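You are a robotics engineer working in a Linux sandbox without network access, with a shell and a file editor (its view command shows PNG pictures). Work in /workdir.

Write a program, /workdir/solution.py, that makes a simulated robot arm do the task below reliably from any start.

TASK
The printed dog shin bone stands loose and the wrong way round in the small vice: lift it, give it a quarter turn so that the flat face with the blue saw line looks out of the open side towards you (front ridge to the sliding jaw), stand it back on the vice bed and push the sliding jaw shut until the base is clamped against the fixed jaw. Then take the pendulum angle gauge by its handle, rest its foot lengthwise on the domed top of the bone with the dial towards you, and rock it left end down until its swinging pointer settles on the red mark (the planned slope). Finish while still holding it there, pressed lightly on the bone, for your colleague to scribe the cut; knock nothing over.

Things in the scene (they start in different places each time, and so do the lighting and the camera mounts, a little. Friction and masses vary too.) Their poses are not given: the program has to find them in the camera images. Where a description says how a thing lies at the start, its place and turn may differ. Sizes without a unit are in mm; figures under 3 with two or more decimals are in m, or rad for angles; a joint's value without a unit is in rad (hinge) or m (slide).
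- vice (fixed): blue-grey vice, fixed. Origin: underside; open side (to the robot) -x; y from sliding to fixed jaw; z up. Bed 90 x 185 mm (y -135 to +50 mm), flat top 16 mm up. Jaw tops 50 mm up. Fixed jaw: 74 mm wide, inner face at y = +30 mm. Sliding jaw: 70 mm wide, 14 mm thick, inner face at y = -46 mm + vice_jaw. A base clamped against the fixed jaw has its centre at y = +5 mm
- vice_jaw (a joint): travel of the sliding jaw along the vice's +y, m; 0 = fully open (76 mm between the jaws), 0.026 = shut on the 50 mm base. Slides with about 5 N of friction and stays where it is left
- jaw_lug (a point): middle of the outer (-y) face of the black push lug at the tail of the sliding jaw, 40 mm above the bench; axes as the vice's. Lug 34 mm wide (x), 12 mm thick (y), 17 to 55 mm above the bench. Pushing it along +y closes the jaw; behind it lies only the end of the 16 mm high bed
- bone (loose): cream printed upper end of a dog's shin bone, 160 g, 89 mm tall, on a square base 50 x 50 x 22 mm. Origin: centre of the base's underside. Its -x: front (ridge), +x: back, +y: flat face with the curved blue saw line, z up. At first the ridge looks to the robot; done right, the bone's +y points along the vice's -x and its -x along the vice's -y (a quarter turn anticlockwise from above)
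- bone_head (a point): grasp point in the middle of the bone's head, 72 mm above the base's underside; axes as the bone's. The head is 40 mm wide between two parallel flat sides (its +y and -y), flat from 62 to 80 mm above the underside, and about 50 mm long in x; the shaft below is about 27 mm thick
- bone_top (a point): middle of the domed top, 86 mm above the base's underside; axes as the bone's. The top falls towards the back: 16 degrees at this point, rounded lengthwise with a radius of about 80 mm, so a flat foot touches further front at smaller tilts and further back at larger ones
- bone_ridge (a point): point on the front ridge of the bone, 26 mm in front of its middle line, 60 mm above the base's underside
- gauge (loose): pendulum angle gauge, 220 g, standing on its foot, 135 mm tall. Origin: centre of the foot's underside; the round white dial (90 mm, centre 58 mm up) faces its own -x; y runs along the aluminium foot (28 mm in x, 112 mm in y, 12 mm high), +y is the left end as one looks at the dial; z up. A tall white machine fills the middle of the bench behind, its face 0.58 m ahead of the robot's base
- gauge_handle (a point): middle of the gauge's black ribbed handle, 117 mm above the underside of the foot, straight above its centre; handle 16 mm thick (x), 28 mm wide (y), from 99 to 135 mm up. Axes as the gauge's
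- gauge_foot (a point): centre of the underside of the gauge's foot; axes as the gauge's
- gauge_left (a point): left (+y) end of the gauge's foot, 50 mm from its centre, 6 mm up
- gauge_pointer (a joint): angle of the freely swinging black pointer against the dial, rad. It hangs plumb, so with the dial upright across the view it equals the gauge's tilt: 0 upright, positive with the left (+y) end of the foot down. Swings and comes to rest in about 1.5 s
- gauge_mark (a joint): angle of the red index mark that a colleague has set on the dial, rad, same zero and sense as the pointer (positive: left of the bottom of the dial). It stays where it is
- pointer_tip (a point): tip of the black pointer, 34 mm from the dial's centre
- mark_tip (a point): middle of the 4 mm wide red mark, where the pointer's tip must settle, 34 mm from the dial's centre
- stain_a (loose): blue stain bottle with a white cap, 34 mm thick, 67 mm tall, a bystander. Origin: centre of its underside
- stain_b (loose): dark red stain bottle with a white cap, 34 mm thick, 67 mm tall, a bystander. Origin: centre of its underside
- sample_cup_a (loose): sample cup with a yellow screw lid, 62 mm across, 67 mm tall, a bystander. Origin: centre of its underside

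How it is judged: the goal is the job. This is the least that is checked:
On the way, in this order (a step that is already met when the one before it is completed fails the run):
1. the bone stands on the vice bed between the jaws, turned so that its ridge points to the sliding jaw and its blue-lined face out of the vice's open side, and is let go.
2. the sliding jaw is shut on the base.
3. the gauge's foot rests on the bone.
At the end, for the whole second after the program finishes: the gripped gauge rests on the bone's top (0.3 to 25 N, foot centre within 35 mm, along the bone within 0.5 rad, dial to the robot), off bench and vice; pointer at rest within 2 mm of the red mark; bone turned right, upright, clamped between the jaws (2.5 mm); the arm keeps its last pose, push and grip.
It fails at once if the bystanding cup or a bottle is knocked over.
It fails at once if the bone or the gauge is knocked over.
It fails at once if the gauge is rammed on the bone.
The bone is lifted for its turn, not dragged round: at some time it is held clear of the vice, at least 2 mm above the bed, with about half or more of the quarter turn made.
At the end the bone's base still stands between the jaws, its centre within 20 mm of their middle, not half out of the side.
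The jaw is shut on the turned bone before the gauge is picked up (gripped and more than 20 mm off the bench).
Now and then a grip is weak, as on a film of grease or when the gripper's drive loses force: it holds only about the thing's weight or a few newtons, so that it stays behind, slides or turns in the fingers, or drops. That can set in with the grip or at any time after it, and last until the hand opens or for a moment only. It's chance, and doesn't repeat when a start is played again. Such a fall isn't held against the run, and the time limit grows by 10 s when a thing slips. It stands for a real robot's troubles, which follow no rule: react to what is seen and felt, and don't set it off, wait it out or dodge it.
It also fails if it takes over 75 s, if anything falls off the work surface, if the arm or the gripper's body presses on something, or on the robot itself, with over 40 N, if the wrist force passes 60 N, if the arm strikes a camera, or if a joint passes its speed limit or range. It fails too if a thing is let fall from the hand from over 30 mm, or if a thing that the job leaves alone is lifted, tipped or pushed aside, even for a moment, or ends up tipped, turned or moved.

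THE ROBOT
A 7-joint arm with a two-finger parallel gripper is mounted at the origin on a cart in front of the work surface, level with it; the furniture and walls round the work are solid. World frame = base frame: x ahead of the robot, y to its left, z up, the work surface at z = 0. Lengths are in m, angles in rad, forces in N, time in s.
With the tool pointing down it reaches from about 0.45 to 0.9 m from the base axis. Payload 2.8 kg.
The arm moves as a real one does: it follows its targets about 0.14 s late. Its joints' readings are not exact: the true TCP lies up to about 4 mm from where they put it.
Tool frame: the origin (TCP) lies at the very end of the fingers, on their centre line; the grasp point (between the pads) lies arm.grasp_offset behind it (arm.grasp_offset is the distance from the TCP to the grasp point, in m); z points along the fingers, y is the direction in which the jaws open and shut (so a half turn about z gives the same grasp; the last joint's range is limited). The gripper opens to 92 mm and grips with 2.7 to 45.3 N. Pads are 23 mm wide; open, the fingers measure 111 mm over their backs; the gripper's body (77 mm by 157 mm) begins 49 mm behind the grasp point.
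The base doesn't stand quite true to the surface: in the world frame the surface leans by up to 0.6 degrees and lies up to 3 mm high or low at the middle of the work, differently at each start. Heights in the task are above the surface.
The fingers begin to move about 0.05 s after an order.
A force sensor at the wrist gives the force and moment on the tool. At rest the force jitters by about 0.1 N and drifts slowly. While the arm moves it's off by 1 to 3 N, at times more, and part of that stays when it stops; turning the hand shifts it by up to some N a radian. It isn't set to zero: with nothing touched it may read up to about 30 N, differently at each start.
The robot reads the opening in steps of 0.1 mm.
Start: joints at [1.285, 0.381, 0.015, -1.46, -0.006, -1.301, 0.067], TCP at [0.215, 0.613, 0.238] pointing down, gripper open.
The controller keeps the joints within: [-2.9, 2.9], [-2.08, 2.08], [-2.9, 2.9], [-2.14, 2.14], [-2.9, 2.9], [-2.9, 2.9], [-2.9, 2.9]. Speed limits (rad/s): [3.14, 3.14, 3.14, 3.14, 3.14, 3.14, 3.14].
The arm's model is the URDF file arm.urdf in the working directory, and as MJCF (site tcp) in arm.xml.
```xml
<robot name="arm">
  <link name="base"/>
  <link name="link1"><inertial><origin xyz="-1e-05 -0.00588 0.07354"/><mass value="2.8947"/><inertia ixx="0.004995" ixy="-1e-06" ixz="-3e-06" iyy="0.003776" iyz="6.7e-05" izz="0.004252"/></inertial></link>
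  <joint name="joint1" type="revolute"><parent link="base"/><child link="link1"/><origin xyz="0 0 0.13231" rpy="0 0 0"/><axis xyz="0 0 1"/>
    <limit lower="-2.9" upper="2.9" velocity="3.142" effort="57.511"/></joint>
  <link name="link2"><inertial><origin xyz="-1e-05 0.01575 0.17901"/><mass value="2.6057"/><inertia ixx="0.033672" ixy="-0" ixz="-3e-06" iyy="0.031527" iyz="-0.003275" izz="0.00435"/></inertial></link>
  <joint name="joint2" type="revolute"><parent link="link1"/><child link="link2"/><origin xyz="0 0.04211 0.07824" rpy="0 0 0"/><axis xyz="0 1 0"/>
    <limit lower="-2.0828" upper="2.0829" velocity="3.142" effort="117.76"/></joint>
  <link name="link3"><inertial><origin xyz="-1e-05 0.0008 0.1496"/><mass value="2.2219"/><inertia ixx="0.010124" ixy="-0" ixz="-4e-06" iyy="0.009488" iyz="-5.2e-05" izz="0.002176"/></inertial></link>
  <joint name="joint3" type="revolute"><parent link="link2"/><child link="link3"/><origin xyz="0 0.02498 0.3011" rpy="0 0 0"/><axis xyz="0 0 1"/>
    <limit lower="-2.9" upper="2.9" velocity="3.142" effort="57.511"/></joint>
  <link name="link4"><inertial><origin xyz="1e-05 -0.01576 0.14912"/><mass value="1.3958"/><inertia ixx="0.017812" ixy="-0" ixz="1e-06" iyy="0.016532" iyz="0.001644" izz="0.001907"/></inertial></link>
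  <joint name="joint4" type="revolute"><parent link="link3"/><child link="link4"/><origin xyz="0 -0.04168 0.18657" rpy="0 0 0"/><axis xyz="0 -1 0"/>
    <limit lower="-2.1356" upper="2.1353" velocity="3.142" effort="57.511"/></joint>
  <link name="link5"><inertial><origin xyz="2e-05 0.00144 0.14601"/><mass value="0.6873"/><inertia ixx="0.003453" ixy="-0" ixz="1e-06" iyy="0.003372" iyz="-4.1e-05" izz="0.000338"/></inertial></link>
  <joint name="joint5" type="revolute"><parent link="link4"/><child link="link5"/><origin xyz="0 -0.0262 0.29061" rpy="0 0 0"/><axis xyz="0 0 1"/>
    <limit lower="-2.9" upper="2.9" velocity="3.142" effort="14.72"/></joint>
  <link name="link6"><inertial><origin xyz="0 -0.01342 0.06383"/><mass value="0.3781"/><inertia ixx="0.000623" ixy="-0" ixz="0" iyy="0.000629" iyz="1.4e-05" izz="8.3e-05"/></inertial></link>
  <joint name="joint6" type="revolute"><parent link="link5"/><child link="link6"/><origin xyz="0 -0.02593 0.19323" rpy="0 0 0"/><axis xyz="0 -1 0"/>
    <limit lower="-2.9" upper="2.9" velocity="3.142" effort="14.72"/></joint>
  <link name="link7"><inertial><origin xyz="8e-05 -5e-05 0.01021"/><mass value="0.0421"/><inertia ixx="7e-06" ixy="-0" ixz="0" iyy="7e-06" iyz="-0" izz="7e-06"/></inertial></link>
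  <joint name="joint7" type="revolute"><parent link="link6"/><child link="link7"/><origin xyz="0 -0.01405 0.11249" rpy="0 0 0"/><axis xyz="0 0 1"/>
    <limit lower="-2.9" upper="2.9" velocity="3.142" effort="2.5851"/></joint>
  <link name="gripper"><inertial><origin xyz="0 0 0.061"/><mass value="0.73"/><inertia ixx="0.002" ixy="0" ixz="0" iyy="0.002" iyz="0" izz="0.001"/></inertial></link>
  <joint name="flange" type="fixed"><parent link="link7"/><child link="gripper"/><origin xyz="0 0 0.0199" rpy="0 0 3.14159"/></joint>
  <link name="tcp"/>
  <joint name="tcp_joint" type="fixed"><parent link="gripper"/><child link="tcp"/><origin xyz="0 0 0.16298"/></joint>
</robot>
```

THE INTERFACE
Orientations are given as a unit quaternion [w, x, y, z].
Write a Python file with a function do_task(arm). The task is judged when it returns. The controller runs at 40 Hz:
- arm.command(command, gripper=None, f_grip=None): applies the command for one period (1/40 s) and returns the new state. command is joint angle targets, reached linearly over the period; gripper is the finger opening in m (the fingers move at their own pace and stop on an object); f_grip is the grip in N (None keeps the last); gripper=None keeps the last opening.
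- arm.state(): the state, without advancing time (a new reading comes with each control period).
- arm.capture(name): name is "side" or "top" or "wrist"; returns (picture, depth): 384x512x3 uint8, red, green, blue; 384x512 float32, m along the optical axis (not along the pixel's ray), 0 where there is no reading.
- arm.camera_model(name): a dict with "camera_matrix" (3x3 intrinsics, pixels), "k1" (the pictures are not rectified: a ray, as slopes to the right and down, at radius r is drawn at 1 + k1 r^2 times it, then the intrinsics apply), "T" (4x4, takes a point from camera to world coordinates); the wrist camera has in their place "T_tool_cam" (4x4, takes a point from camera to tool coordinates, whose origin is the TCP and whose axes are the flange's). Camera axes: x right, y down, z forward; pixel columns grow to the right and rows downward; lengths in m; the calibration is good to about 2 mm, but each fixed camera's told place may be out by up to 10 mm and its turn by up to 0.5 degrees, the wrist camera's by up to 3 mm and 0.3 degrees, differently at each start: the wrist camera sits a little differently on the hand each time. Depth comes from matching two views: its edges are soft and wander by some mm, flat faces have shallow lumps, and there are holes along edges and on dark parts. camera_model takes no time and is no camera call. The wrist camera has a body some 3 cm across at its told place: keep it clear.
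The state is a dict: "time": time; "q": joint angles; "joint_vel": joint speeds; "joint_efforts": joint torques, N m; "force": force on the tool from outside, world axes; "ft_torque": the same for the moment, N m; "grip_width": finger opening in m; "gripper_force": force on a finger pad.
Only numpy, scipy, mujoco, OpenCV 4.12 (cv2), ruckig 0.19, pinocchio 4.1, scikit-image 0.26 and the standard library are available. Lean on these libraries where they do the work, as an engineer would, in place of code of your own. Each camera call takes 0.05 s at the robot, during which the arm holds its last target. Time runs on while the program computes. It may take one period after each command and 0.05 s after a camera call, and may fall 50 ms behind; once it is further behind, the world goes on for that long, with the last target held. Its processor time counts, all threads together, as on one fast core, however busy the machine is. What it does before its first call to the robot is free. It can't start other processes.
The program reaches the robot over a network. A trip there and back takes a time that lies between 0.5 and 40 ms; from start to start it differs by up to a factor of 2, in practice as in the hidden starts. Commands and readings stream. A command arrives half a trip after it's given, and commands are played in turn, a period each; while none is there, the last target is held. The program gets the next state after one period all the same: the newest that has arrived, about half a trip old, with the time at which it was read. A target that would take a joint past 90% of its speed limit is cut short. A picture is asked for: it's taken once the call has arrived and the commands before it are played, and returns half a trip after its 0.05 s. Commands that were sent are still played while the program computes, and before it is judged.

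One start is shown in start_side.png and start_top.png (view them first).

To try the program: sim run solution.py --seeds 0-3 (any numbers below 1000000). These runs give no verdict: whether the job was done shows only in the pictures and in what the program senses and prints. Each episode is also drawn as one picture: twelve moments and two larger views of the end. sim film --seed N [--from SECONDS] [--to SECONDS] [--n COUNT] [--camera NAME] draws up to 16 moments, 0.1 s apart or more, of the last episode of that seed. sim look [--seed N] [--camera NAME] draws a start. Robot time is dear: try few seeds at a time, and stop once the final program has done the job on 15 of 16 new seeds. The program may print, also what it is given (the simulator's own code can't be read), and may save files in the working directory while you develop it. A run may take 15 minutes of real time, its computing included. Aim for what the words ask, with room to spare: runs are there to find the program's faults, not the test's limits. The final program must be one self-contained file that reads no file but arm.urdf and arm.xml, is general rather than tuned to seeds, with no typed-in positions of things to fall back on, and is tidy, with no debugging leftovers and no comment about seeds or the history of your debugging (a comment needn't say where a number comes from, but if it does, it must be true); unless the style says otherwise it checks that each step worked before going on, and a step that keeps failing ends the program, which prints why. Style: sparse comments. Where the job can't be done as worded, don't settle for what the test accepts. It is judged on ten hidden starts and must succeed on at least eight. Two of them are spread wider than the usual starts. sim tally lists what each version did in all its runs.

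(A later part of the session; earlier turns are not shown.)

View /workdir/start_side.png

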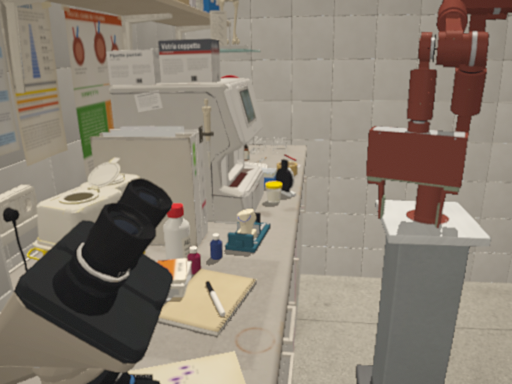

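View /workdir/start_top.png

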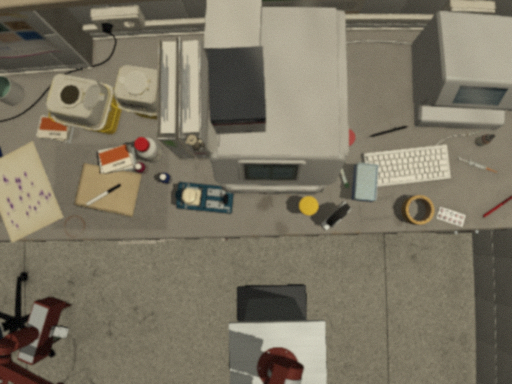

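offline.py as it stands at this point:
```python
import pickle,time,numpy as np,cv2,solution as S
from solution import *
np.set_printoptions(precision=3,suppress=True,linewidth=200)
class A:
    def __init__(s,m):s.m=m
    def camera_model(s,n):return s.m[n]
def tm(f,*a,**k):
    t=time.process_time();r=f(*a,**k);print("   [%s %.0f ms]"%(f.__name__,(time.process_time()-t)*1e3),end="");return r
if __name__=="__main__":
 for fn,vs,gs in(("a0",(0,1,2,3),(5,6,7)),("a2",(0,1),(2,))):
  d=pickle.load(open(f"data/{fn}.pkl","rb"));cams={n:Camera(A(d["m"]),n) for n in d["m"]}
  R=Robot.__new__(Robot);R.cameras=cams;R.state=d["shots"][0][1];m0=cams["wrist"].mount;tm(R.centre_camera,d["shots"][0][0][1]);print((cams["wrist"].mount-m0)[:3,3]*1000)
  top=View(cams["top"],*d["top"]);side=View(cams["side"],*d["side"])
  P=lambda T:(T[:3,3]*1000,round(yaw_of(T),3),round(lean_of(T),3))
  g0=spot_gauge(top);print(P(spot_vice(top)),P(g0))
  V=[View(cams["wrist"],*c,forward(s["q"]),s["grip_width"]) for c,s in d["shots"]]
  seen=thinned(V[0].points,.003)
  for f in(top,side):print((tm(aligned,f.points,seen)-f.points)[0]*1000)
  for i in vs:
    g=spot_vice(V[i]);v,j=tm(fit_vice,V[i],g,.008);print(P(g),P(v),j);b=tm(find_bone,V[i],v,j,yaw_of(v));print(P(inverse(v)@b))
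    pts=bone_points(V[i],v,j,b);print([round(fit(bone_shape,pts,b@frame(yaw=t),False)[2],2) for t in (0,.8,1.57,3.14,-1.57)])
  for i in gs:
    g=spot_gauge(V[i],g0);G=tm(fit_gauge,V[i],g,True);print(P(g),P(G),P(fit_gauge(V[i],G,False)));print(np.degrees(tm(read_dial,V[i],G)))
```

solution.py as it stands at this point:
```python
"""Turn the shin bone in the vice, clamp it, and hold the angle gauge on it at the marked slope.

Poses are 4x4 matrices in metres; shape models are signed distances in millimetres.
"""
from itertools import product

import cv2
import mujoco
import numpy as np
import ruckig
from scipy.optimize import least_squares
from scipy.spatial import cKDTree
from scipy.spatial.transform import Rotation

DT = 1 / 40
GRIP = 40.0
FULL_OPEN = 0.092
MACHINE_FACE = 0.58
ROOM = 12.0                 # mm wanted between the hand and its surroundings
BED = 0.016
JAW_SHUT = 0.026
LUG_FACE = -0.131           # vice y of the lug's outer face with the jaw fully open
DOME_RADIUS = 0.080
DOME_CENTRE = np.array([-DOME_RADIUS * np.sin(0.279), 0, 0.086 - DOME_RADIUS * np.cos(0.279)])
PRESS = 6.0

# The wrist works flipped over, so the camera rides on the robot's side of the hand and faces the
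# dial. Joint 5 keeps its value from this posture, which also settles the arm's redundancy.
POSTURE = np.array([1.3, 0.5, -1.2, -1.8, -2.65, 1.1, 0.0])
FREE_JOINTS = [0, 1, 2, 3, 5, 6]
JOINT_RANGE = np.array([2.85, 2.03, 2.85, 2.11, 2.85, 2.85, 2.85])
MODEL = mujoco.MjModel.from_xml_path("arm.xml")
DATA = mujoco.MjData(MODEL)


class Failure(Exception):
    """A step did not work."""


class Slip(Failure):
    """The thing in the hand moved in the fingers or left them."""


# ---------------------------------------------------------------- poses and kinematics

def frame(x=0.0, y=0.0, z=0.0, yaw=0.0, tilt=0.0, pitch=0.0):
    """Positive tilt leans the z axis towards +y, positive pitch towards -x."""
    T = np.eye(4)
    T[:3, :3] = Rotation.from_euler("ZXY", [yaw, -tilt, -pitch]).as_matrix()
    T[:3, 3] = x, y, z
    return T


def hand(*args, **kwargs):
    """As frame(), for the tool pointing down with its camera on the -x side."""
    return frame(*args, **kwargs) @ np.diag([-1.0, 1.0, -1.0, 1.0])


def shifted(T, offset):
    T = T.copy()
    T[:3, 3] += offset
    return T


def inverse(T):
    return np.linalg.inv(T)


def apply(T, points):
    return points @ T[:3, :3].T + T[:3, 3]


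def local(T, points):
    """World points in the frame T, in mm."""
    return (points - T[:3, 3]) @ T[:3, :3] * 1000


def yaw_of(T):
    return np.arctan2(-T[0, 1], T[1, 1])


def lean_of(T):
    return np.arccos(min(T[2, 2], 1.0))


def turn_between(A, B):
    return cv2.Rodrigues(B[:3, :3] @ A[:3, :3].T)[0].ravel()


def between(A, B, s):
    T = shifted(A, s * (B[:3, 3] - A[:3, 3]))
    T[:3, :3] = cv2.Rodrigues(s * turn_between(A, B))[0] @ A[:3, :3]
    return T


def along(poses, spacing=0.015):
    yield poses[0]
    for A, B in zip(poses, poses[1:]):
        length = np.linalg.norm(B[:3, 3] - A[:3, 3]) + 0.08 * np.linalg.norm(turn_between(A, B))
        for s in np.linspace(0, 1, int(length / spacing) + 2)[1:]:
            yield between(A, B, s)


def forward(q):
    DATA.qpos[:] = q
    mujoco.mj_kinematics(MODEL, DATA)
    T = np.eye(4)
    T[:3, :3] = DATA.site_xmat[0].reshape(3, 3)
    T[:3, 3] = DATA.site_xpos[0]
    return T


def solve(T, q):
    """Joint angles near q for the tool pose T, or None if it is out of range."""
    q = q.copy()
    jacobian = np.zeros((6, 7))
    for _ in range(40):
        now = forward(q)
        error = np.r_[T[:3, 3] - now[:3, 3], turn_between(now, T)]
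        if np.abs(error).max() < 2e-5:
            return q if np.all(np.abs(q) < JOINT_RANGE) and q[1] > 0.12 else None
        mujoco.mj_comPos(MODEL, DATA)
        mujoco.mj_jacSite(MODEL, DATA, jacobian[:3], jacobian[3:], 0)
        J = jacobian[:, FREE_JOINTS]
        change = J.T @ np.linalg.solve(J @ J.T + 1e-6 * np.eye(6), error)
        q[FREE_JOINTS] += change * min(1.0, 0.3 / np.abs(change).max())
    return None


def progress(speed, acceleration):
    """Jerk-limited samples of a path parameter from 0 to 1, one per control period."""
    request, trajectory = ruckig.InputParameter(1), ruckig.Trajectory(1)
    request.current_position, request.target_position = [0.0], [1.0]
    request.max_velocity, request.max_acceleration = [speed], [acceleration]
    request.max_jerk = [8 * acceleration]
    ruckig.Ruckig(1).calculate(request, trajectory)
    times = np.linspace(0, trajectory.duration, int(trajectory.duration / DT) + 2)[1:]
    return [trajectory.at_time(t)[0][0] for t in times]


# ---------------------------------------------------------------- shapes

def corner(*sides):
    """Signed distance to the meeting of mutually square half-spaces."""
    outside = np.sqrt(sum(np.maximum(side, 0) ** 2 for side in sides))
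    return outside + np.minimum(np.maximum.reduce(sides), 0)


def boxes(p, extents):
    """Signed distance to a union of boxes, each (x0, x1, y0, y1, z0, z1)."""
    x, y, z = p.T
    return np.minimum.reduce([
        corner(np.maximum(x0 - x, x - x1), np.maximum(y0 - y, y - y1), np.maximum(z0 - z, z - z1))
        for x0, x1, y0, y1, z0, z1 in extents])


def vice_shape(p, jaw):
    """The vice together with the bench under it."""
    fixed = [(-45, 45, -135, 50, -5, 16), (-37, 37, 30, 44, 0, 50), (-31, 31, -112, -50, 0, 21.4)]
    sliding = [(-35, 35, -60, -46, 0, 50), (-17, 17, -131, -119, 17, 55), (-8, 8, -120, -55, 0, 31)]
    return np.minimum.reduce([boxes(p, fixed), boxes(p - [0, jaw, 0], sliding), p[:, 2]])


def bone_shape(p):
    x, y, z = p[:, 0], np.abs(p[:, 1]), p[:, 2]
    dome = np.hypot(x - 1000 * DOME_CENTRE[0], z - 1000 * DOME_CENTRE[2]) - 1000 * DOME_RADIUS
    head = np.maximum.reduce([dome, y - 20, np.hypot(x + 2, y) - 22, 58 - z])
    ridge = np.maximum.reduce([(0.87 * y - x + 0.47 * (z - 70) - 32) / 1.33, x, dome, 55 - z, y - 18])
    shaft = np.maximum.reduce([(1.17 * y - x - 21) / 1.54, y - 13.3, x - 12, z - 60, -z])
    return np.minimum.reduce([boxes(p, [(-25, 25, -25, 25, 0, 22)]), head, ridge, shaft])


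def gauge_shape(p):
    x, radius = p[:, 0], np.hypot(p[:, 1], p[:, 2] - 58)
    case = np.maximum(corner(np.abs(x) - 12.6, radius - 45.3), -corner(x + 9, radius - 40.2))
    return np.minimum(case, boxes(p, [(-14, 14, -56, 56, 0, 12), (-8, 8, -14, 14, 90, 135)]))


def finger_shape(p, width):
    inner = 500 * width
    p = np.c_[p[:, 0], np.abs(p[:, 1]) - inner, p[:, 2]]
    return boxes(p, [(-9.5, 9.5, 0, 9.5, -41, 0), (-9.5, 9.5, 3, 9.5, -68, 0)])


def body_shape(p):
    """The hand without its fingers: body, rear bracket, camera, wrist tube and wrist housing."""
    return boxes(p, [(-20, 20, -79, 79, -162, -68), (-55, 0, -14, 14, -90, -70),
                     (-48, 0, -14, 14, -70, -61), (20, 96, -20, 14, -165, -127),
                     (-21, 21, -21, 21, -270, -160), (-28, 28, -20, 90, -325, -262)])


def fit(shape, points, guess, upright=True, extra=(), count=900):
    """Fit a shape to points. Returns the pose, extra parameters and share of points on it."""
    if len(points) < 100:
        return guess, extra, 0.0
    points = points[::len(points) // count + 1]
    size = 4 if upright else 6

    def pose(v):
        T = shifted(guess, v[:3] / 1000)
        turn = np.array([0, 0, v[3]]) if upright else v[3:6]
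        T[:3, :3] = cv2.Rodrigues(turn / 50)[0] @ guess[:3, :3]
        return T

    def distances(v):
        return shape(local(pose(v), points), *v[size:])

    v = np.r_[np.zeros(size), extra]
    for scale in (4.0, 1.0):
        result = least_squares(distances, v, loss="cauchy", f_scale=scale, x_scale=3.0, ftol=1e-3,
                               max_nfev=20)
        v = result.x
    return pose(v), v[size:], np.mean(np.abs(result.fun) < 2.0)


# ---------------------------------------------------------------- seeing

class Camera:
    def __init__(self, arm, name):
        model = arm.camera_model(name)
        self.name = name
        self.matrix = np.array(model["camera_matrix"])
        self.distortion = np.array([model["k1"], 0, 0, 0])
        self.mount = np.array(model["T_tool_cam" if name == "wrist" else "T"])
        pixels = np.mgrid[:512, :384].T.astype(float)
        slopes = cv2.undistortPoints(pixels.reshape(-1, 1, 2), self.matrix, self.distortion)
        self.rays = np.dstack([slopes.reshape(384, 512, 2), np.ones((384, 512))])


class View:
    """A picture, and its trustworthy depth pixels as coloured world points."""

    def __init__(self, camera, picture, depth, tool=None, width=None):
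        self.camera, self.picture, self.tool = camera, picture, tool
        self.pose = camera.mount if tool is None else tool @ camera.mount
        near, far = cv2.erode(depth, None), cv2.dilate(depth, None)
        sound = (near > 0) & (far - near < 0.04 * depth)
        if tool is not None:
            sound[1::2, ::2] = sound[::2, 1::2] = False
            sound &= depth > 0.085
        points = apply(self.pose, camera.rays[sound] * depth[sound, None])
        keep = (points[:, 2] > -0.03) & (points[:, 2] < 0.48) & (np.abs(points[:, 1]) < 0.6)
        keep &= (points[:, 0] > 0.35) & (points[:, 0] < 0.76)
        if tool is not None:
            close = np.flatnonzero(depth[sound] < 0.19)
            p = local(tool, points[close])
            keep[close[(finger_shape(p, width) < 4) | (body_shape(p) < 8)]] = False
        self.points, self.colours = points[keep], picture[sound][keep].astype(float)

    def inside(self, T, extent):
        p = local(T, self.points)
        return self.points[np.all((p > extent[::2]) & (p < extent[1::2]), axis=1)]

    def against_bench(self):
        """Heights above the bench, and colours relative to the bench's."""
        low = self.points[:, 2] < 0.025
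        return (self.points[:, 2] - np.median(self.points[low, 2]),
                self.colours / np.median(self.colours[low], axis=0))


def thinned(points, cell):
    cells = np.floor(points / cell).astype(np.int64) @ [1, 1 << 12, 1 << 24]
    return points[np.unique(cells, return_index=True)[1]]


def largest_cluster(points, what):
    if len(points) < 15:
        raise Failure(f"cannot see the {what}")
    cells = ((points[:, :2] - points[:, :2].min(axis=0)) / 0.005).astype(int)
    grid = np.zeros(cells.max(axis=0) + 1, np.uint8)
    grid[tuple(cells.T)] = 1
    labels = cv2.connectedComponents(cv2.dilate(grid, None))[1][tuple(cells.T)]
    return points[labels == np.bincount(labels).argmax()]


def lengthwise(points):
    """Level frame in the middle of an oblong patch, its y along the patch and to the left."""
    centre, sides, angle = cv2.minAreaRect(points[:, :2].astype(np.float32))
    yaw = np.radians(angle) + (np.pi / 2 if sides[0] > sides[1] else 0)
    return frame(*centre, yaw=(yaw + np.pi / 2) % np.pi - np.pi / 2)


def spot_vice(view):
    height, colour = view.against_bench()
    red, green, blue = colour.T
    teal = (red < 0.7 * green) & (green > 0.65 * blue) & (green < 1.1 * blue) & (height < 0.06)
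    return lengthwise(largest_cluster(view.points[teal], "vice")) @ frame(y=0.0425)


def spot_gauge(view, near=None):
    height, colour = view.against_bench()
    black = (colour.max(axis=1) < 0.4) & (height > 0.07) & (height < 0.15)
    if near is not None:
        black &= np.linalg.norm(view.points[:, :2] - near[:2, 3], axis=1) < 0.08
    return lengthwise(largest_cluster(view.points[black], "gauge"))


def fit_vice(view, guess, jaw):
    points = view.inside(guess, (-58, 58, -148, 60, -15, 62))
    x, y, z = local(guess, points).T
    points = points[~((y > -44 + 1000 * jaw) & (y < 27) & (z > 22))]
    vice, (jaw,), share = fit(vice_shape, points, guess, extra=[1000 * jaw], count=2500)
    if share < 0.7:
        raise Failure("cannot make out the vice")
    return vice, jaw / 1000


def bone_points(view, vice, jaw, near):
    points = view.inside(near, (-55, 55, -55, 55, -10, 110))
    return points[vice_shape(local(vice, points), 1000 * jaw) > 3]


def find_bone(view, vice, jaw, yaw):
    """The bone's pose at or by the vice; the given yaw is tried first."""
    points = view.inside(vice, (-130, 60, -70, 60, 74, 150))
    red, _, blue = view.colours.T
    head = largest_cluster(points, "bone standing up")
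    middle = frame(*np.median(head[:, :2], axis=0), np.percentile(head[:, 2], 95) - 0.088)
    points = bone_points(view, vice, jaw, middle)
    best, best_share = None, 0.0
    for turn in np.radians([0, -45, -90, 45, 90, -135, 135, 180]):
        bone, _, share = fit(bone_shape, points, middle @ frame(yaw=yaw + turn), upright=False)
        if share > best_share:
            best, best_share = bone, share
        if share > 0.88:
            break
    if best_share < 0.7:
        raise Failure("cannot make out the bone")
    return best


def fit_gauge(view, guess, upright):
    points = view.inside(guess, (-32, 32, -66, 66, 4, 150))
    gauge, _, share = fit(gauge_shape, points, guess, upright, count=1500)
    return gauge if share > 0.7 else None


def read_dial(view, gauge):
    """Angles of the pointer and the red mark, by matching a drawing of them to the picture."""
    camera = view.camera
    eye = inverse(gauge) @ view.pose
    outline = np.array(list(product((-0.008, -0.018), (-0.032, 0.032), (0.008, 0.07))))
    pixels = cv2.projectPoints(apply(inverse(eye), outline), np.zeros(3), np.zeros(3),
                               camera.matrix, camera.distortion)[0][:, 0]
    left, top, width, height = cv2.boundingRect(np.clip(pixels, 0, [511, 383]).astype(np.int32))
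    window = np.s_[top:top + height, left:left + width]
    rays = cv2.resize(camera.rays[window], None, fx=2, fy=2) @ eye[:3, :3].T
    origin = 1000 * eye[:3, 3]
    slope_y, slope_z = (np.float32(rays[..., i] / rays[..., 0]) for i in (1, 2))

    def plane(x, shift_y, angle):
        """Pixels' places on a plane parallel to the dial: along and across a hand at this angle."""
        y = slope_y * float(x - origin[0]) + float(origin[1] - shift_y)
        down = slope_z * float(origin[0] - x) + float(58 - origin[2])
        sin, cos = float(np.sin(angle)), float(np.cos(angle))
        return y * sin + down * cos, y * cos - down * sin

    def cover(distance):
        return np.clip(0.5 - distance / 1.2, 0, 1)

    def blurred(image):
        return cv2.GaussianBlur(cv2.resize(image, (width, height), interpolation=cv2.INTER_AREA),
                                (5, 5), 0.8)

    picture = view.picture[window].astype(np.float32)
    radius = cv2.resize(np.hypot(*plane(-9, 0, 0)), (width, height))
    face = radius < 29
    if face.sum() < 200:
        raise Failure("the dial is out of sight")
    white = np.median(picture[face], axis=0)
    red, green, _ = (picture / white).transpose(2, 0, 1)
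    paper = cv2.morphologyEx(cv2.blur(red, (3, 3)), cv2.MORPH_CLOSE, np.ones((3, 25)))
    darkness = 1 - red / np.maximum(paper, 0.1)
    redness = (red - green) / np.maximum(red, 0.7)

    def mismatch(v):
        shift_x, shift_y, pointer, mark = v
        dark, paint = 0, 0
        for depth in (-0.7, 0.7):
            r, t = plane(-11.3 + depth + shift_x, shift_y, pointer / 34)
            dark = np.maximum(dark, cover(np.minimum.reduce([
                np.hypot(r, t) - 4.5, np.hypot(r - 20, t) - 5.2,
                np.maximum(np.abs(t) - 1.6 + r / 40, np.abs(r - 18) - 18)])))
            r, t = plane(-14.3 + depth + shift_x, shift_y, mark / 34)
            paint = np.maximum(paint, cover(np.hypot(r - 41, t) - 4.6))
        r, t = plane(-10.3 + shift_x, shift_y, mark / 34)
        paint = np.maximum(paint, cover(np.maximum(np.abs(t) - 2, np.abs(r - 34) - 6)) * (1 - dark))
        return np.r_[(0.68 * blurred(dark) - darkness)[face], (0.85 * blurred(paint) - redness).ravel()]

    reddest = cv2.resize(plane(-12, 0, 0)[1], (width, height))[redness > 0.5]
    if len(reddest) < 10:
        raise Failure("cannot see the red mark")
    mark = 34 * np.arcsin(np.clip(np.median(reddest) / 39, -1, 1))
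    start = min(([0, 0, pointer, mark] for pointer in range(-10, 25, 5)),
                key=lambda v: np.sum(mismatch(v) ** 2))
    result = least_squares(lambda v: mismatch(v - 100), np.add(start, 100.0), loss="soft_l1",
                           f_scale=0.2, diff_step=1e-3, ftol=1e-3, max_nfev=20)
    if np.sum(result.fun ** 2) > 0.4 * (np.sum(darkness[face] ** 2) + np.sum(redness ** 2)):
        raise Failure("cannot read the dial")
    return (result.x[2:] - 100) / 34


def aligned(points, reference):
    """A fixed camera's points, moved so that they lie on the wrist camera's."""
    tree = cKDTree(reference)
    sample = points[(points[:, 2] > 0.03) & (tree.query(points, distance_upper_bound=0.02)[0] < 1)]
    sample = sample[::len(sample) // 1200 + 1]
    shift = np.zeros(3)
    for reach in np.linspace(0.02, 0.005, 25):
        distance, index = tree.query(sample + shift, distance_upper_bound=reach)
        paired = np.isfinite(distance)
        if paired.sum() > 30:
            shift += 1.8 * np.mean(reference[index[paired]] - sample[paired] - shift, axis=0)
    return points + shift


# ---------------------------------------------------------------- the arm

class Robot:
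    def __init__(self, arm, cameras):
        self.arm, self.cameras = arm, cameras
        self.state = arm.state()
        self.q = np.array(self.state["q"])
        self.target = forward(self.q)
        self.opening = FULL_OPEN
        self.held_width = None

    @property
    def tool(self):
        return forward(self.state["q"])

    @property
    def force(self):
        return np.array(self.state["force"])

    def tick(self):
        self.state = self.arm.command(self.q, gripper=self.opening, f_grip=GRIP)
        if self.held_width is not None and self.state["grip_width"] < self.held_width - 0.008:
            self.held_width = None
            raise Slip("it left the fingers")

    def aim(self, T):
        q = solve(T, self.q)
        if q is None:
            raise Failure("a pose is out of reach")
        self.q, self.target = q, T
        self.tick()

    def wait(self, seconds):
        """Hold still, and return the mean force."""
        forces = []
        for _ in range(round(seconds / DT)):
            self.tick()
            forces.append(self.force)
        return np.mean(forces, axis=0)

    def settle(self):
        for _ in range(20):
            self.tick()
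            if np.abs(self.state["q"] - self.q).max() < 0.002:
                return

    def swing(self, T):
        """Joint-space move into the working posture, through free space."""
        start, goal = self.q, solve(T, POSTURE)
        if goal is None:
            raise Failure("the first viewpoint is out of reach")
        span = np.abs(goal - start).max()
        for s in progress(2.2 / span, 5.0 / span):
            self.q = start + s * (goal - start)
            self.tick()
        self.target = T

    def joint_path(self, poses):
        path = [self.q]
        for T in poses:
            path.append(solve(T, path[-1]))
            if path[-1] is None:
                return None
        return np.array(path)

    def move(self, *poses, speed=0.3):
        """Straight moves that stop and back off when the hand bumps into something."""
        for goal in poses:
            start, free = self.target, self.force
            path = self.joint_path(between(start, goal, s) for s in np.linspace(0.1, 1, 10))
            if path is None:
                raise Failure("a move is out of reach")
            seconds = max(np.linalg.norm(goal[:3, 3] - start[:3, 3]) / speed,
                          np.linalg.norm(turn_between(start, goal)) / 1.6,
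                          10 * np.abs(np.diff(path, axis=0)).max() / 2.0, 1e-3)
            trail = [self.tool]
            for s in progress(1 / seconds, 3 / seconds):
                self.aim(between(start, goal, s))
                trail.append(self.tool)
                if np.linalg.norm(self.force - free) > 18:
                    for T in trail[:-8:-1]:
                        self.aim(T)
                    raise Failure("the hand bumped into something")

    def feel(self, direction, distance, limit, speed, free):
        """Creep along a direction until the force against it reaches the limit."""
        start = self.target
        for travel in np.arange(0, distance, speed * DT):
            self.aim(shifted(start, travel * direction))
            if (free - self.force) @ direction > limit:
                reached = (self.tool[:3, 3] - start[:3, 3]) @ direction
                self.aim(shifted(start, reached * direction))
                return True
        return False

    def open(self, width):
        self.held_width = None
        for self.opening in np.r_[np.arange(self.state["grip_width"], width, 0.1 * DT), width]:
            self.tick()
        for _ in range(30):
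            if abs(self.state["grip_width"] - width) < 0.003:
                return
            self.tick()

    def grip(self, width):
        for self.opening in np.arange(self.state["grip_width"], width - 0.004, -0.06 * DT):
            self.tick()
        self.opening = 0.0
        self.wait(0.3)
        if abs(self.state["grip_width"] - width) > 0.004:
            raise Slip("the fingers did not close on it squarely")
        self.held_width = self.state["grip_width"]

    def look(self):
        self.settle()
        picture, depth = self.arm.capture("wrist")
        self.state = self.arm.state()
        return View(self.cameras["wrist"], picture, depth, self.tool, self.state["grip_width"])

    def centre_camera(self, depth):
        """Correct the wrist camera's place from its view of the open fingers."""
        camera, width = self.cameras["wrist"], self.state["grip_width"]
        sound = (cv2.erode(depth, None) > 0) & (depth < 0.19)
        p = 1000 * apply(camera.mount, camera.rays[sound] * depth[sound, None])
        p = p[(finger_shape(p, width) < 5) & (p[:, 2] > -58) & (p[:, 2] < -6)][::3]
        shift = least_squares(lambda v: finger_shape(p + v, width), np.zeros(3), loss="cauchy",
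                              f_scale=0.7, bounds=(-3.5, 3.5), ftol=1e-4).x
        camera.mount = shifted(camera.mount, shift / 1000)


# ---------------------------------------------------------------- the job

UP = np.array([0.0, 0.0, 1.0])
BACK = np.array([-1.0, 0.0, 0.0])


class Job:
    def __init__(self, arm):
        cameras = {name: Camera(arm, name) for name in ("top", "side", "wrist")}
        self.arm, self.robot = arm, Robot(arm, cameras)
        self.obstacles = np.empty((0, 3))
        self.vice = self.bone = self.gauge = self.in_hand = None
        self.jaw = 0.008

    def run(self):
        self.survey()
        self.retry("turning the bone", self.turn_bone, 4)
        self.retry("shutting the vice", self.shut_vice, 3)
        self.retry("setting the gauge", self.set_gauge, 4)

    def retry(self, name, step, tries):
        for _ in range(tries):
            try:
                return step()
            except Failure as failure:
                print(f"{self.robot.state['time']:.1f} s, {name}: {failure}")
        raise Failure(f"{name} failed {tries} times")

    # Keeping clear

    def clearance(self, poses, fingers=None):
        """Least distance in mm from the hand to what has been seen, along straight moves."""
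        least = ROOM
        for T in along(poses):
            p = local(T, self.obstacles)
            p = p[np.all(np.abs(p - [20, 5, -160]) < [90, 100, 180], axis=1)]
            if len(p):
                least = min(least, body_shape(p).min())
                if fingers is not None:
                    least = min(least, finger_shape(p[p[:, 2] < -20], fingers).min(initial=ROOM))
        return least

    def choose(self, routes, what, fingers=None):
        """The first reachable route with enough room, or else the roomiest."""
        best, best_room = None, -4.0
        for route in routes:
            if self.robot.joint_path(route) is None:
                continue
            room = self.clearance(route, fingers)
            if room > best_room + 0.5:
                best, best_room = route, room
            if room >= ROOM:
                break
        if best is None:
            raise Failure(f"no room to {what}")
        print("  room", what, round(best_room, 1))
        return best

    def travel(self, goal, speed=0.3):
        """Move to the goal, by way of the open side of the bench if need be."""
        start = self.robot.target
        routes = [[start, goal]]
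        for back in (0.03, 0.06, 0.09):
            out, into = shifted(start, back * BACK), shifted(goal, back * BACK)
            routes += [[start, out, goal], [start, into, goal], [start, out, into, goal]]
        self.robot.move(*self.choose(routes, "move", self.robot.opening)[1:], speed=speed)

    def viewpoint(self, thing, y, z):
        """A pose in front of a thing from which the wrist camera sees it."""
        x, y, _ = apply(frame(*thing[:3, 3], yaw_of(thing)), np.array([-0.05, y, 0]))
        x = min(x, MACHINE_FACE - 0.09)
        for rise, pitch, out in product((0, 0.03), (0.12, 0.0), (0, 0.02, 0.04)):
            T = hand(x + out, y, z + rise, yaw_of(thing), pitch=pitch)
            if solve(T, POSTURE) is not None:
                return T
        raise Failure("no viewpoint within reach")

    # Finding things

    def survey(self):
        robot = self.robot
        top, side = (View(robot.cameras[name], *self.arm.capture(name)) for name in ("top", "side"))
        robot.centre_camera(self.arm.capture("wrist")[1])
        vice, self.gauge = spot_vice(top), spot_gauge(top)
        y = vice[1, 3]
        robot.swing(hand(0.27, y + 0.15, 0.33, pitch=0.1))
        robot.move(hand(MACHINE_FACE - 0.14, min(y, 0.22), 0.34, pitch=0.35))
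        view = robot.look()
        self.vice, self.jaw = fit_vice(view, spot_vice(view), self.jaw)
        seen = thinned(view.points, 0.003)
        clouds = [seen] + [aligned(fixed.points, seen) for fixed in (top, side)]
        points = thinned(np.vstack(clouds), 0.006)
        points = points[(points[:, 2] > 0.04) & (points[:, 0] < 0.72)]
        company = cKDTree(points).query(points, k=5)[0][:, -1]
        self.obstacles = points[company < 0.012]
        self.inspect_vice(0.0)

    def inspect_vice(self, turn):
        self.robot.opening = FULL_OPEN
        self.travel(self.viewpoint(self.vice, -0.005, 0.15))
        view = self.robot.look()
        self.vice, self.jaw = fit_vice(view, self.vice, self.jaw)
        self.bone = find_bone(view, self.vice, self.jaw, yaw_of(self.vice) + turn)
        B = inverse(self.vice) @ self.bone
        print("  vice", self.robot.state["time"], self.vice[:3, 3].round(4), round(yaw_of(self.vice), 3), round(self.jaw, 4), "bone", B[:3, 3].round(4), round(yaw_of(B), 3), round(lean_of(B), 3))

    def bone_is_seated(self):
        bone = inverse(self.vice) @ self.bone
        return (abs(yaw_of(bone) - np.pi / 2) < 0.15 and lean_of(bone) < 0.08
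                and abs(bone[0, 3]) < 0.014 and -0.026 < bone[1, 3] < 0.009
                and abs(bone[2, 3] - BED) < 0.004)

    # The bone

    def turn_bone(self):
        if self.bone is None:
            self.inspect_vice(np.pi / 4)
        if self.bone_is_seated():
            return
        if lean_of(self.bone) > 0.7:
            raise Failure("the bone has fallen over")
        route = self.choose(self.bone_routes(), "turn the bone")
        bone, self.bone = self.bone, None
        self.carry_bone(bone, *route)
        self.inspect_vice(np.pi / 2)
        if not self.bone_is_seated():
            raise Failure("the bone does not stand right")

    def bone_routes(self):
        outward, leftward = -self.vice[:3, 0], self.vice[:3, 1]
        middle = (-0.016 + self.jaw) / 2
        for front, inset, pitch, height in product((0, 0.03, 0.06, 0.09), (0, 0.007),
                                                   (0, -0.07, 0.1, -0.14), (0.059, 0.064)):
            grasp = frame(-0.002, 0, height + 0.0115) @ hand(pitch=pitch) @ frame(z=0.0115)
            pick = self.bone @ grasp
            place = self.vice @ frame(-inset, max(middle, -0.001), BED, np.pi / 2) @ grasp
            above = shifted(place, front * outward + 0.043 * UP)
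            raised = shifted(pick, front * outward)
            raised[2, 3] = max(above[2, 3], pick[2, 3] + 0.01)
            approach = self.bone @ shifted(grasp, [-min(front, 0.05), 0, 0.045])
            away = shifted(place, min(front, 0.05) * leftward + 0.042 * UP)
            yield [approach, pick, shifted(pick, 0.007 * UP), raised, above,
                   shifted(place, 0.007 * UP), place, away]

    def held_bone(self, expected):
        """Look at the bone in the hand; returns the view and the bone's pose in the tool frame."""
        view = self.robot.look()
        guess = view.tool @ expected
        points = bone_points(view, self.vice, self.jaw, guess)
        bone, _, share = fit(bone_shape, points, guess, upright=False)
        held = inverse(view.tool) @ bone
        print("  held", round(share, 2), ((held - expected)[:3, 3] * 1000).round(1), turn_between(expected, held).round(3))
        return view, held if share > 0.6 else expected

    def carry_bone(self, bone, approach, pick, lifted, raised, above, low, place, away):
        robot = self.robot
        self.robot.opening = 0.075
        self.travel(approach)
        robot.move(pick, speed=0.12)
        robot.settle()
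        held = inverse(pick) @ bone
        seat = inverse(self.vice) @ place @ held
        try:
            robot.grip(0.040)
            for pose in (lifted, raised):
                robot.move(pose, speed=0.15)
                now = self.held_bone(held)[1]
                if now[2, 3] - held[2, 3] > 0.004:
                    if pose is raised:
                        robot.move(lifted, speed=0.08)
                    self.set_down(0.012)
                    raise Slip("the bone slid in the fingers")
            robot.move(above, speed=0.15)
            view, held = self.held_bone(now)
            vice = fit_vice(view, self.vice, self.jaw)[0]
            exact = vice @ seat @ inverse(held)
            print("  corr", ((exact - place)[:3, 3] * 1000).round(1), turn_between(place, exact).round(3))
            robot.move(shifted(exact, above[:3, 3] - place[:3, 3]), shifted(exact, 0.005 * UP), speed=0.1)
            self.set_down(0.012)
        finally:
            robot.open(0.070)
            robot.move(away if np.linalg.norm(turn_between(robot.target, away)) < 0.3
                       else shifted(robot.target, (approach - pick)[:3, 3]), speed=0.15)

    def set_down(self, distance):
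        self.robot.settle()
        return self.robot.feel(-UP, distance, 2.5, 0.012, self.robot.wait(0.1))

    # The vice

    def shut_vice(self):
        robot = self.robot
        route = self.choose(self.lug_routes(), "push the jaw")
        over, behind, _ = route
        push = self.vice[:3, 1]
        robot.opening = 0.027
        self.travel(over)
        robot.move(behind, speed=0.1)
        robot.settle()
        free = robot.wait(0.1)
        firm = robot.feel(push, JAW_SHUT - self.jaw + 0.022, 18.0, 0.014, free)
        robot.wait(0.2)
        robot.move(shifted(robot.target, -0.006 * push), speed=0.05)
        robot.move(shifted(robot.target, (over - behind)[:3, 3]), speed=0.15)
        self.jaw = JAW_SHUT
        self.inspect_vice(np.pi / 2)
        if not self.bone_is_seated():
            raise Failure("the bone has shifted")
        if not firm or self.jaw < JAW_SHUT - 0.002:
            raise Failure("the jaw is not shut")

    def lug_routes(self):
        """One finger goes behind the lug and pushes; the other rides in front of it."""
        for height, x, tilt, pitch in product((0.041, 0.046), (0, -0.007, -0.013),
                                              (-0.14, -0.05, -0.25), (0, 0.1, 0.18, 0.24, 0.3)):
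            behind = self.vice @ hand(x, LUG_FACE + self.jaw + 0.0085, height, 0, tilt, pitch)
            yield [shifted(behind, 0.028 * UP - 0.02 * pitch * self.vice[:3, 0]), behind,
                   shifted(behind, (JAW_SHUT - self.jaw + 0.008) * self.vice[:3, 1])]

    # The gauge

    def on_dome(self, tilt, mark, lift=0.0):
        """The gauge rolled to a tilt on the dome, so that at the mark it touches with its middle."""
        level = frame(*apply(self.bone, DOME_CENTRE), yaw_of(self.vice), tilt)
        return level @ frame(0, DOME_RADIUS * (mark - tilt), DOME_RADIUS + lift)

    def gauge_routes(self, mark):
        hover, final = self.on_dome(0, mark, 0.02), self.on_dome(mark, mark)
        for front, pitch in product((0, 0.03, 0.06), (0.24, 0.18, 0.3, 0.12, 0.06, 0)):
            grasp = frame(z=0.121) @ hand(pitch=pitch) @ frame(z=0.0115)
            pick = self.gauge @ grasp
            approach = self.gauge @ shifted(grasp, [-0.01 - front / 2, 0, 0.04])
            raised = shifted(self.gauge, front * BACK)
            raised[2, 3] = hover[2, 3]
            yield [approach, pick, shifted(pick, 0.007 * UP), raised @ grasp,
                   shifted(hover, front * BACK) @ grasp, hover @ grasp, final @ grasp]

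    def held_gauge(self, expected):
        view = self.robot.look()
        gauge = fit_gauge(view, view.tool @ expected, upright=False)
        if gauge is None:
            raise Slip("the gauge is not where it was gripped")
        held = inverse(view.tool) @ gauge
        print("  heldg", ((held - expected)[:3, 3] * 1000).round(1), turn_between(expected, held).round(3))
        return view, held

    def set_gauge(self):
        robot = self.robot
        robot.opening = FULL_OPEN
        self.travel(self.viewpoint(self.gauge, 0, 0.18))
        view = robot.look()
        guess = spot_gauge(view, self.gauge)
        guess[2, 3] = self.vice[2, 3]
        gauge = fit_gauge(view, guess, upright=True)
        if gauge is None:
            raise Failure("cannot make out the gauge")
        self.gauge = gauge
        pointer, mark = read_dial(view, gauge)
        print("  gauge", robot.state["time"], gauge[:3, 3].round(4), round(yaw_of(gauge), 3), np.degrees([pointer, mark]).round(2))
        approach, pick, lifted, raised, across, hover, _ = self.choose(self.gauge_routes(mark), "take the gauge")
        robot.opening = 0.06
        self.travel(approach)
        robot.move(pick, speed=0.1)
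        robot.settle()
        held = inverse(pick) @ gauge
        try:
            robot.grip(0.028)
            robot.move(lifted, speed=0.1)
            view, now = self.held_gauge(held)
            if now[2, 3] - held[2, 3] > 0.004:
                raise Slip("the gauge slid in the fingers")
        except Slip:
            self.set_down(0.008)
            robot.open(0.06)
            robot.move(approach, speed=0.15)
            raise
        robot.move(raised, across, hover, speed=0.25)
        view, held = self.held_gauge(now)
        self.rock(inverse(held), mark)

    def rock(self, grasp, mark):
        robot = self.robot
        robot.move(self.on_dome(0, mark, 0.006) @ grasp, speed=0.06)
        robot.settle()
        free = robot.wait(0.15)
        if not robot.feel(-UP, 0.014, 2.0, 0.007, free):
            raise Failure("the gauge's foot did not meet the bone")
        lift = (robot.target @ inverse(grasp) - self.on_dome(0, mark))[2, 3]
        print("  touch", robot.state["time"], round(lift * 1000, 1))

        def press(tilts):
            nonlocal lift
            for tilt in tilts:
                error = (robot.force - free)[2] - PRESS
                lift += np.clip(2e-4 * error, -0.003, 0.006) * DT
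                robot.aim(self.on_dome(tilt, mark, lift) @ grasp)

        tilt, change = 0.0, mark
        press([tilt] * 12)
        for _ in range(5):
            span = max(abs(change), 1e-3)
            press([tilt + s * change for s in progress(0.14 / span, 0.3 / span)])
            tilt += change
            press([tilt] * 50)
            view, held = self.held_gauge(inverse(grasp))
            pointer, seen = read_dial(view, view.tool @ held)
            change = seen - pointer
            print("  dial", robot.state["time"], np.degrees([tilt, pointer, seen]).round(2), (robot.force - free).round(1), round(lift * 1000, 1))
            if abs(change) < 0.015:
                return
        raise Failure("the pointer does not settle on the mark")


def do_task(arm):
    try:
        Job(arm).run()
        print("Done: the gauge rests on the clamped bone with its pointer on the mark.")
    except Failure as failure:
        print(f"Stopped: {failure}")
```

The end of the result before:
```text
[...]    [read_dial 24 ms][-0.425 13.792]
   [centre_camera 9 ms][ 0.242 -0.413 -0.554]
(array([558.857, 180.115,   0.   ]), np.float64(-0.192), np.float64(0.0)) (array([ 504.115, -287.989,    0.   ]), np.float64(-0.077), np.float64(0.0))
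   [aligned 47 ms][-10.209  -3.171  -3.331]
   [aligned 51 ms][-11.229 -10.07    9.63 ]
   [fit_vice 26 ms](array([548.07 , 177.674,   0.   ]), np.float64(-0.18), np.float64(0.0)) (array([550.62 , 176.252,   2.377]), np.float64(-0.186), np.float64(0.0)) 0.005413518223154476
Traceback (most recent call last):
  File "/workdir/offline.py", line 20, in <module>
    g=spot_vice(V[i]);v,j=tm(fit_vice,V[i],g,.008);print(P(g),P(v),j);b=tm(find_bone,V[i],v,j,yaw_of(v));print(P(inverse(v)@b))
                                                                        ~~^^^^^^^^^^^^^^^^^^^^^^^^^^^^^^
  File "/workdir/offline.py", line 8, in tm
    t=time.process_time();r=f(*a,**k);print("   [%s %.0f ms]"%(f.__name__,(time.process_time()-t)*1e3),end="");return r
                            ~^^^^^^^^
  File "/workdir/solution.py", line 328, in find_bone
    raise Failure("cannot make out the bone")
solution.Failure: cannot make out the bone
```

```bash
cd /workdir; python - <<'E'
s=open("solution.py").read()
s=s.replace('''    points = view.inside(near, (-55, 55, -55, 55, -10, 110))
    return points[vice_shape(local(vice, points), 1000 * jaw) > 3]''','''    points = view.inside(near, (-45, 45, -45, 45, -10, 110))
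    p = local(vice, points)
    return points[(vice_shape(p, 1000 * jaw) > 3) & (p[:, 0] < 40)]''')
s=s.replace('''(-130, 60, -70, 60, 74, 150))
    red, _, blue = view.colours.T
''','''(-130, 40, -70, 50, 74, 150))
''')
s=s.replace('''    result = least_squares(lambda v: mismatch(v - 100), np.add(start, 100.0), loss="soft_l1",
                           f_scale=0.2, diff_step=1e-3, ftol=1e-3, max_nfev=20)''','''    result = least_squares(mismatch, start, lambda v: approx_fprime(v, mismatch, 0.05),
                           loss="soft_l1", f_scale=0.2, x_scale=1.0, ftol=1e-4, max_nfev=20)''')
s=s.replace("(result.x[2:] - 100) / 34","result.x[2:] / 34").replace("import least_squares","import approx_fprime, least_squares")
open("solution.py","w").write(s)
E
OMP_NUM_THREADS=1 python offline.py | tail -22
cat > dev.py <<'E'
import pickle,glob,os,traceback
exec(open("/workdir/solution.py").read())
_do=do_task
class Tap:
    def __init__(s,a): s.a=a;s.log=[];s.shots=[];s.grasp_offset=a.grasp_offset
    def command(s,q,gripper=None,f_grip=None):
        r=s.a.command(q,gripper=gripper,f_grip=f_grip);s.log.append((np.array(q),gripper,r));return r
    def state(s): return s.a.state()
    def camera_model(s,n): return s.a.camera_model(n)
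    def capture(s,n):
        c=s.a.capture(n);s.shots.append((n,c,s.a.state()));return c
def do_task(arm):
    t=Tap(arm)
    try: _do(t)
    except Exception: traceback.print_exc();print(traceback.format_exc())
    k=len(glob.glob("/workdir/data/r*.pkl"));f="/workdir/data/r%03d_%d.pkl"%(k,os.getpid());print("log",f,arm.state()["time"])
    pickle.dump(dict(log=t.log,shots=t.shots,m={n:arm.camera_model(n) for n in("top","side","wrist")}),open(f,"wb"))
E
sim run dev.py --seeds 0
```

```text
   [find_bone 20 ms](array([ 3.972, -0.987, 15.871]), np.float64(0.034), np.float64(0.012))
[np.float64(0.95), np.float64(0.95), np.float64(0.71), np.float64(0.63), np.float64(0.69)]
   [fit_vice 27 ms](array([521.335, 212.153,   0.   ]), np.float64(-0.207), np.float64(0.0)) (array([522.881, 211.063,   5.013]), np.float64(-0.207), np.float64(0.0)) 0.010176877218502092
   [find_bone 17 ms](array([ 4.114, -1.144, 15.721]), np.float64(0.024), np.float64(0.014))
[np.float64(0.98), np.float64(0.98), np.float64(0.71), np.float64(0.61), np.float64(0.66)]
   [fit_vice 26 ms](array([521.43 , 213.005,   0.   ]), np.float64(-0.201), np.float64(0.0)) (array([523.349, 211.307,   5.378]), np.float64(-0.207), np.float64(0.0)) 0.009274947447430655
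   [find_bone 18 ms](array([ 4.066, -1.915, 15.711]), np.float64(0.006), np.float64(0.011))
[np.float64(0.98), np.float64(0.98), np.float64(0.69), np.float64(0.58), np.float64(0.67)]
   [fit_vice 30 ms](array([520.465, 210.386,   0.   ]), np.float64(-0.203), np.float64(0.0)) (array([522.475, 211.018,   4.722]), np.float64(-0.206), np.float64(0.0)) 0.00980963374592134
   [find_bone 19 ms](array([ 4.161, -1.088, 15.831]), np.float64(-0.009), np.float64(0.015))
[np.float64(0.98), np.float64(0.98), np.float64(0.7), np.float64(0.56), np.float64(0.67)]
   [fit_gauge 11 ms](array([ 478.166, -202.855,    0.   ]), np.float64(0.292), np.float64(0.0)) (array([ 480.009, -207.707,    2.738]), np.float64(0.311), np.float64(0.0)) (array([ 480.134, -207.611,    2.736]), np.float64(0.31), np.float64(0.003))
   [read_dial 36 ms][-0.617 14.073]
   [fit_gauge 11 ms](array([ 479.042, -206.085,    0.   ]), np.float64(0.279), np.float64(0.0)) (array([ 479.532, -207.407,    2.799]), np.float64(0.313), np.float64(0.0)) (array([ 479.509, -207.412,    2.827]), np.float64(0.313), np.float64(0.001))
   [read_dial 23 ms][ 0.152 13.798]
   [fit_gauge 10 ms](array([ 479.557, -206.264,    0.   ]), np.float64(0.284), np.float64(0.0)) (array([ 479.482, -207.742,    2.897]), np.float64(0.306), np.float64(0.0)) (array([ 479.241, -207.598,    2.932]), np.float64(0.306), np.float64(0.005))
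   [read_dial 27 ms][-0.362 13.876]
   [centre_camera 9 ms][ 0.242 -0.413 -0.554]
(array([558.857, 180.115,   0.   ]), np.float64(-0.192), np.float64(0.0)) (array([ 504.115, -287.989,    0.   ]), np.float64(-0.077), np.float64(0.0))
   [aligned 46 ms][-10.209  -3.171  -3.331]
   [aligned 50 ms][-11.229 -10.07    9.63 ]
   [fit_vice 26 ms](array([548.07 , 177.674,   0.   ]), np.float64(-0.18), np.float64(0.0)) (array([550.62 , 176.252,   2.377]), np.float64(-0.186), np.float64(0.0)) 0.005413518223154476
seed 0: ran (38.08 s, 0.7 s of it while the program computed)
  peaks (forces smoothed over 0.04 s; joint_speed as a share of its limit): {'wrist_N': 22.42, 'joint_speed': 0.81}
  printed:
      room move 12.0
      vice 5.0167 [0.5231 0.2112 0.0051] -0.207 0.0092 bone [ 0.0041 -0.002   0.0154] 0.016 0.01
      room turn the bone 12.0
      room move 12.0
      held 0.98 [-0.6  0.9 -0.4] [-0.013  0.002 -0.001]
      held 0.97 [-0.5  0.8 -0.4] [-0.011  0.003 -0.001]
      held 0.97 [-0.1 -0.  -0. ] [ 0.001  0.001 -0.002]
      corr [-1.1  1.8 -0.6] [ 0.001 -0.01  -0.003]
      room move 12.0
      vice 16.5833 [0.5231 0.2112 0.0052] -0.208 0.009 bone [0.0011 0.0009 0.0156] 1.572 0.019
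      room push the jaw 12.0
      room move 12.0
      room move 12.0
      vice 23.975 [0.5236 0.212  0.0053] -0.207 0.0225 bone [0.0007 0.0015 0.0155] 1.569 0.014
    24.0 s, shutting the vice: the jaw is not shut
      room push the jaw 12.0
      room move 12.0
      room move 12.0
      vice 30.2667 [0.5235 0.2122 0.0054] -0.206 0.0214 bone [-0.0001  0.0019  0.0155] 1.565 0.023
    30.3 s, shutting the vice: the jaw is not shut
      room push the jaw 12.0
      room move 12.0
      room move 12.0
      vice 36.6917 [0.5236 0.212  0.0053] -0.207 0.0212 bone [-0.0012  0.0012  0.0156] 1.576 0.02
    36.7 s, shutting the vice: the jaw is not shut
    Stopped: shutting the vice failed 3 times
    log /workdir/data/r000_2071.pkl 36.6917
seed 0 drawn, picture: /workdir/pics/film_5_0.png
1 run
Traceback (most recent call last):
  File "/workdir/offline.py", line 20, in <module>
    g=spot_vice(V[i]);v,j=tm(fit_vice,V[i],g,.008);print(P(g),P(v),j);b=tm(find_bone,V[i],v,j,yaw_of(v));print(P(inverse(v)@b))
                                                                        ~~^^^^^^^^^^^^^^^^^^^^^^^^^^^^^^
  File "/workdir/offline.py", line 8, in tm
    t=time.process_time();r=f(*a,**k);print("   [%s %.0f ms]"%(f.__name__,(time.process_time()-t)*1e3),end="");return r
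                            ~^^^^^^^^
  File "/workdir/solution.py", line 328, in find_bone
    raise Failure("cannot make out the bone")
solution.Failure: cannot make out the bone
```

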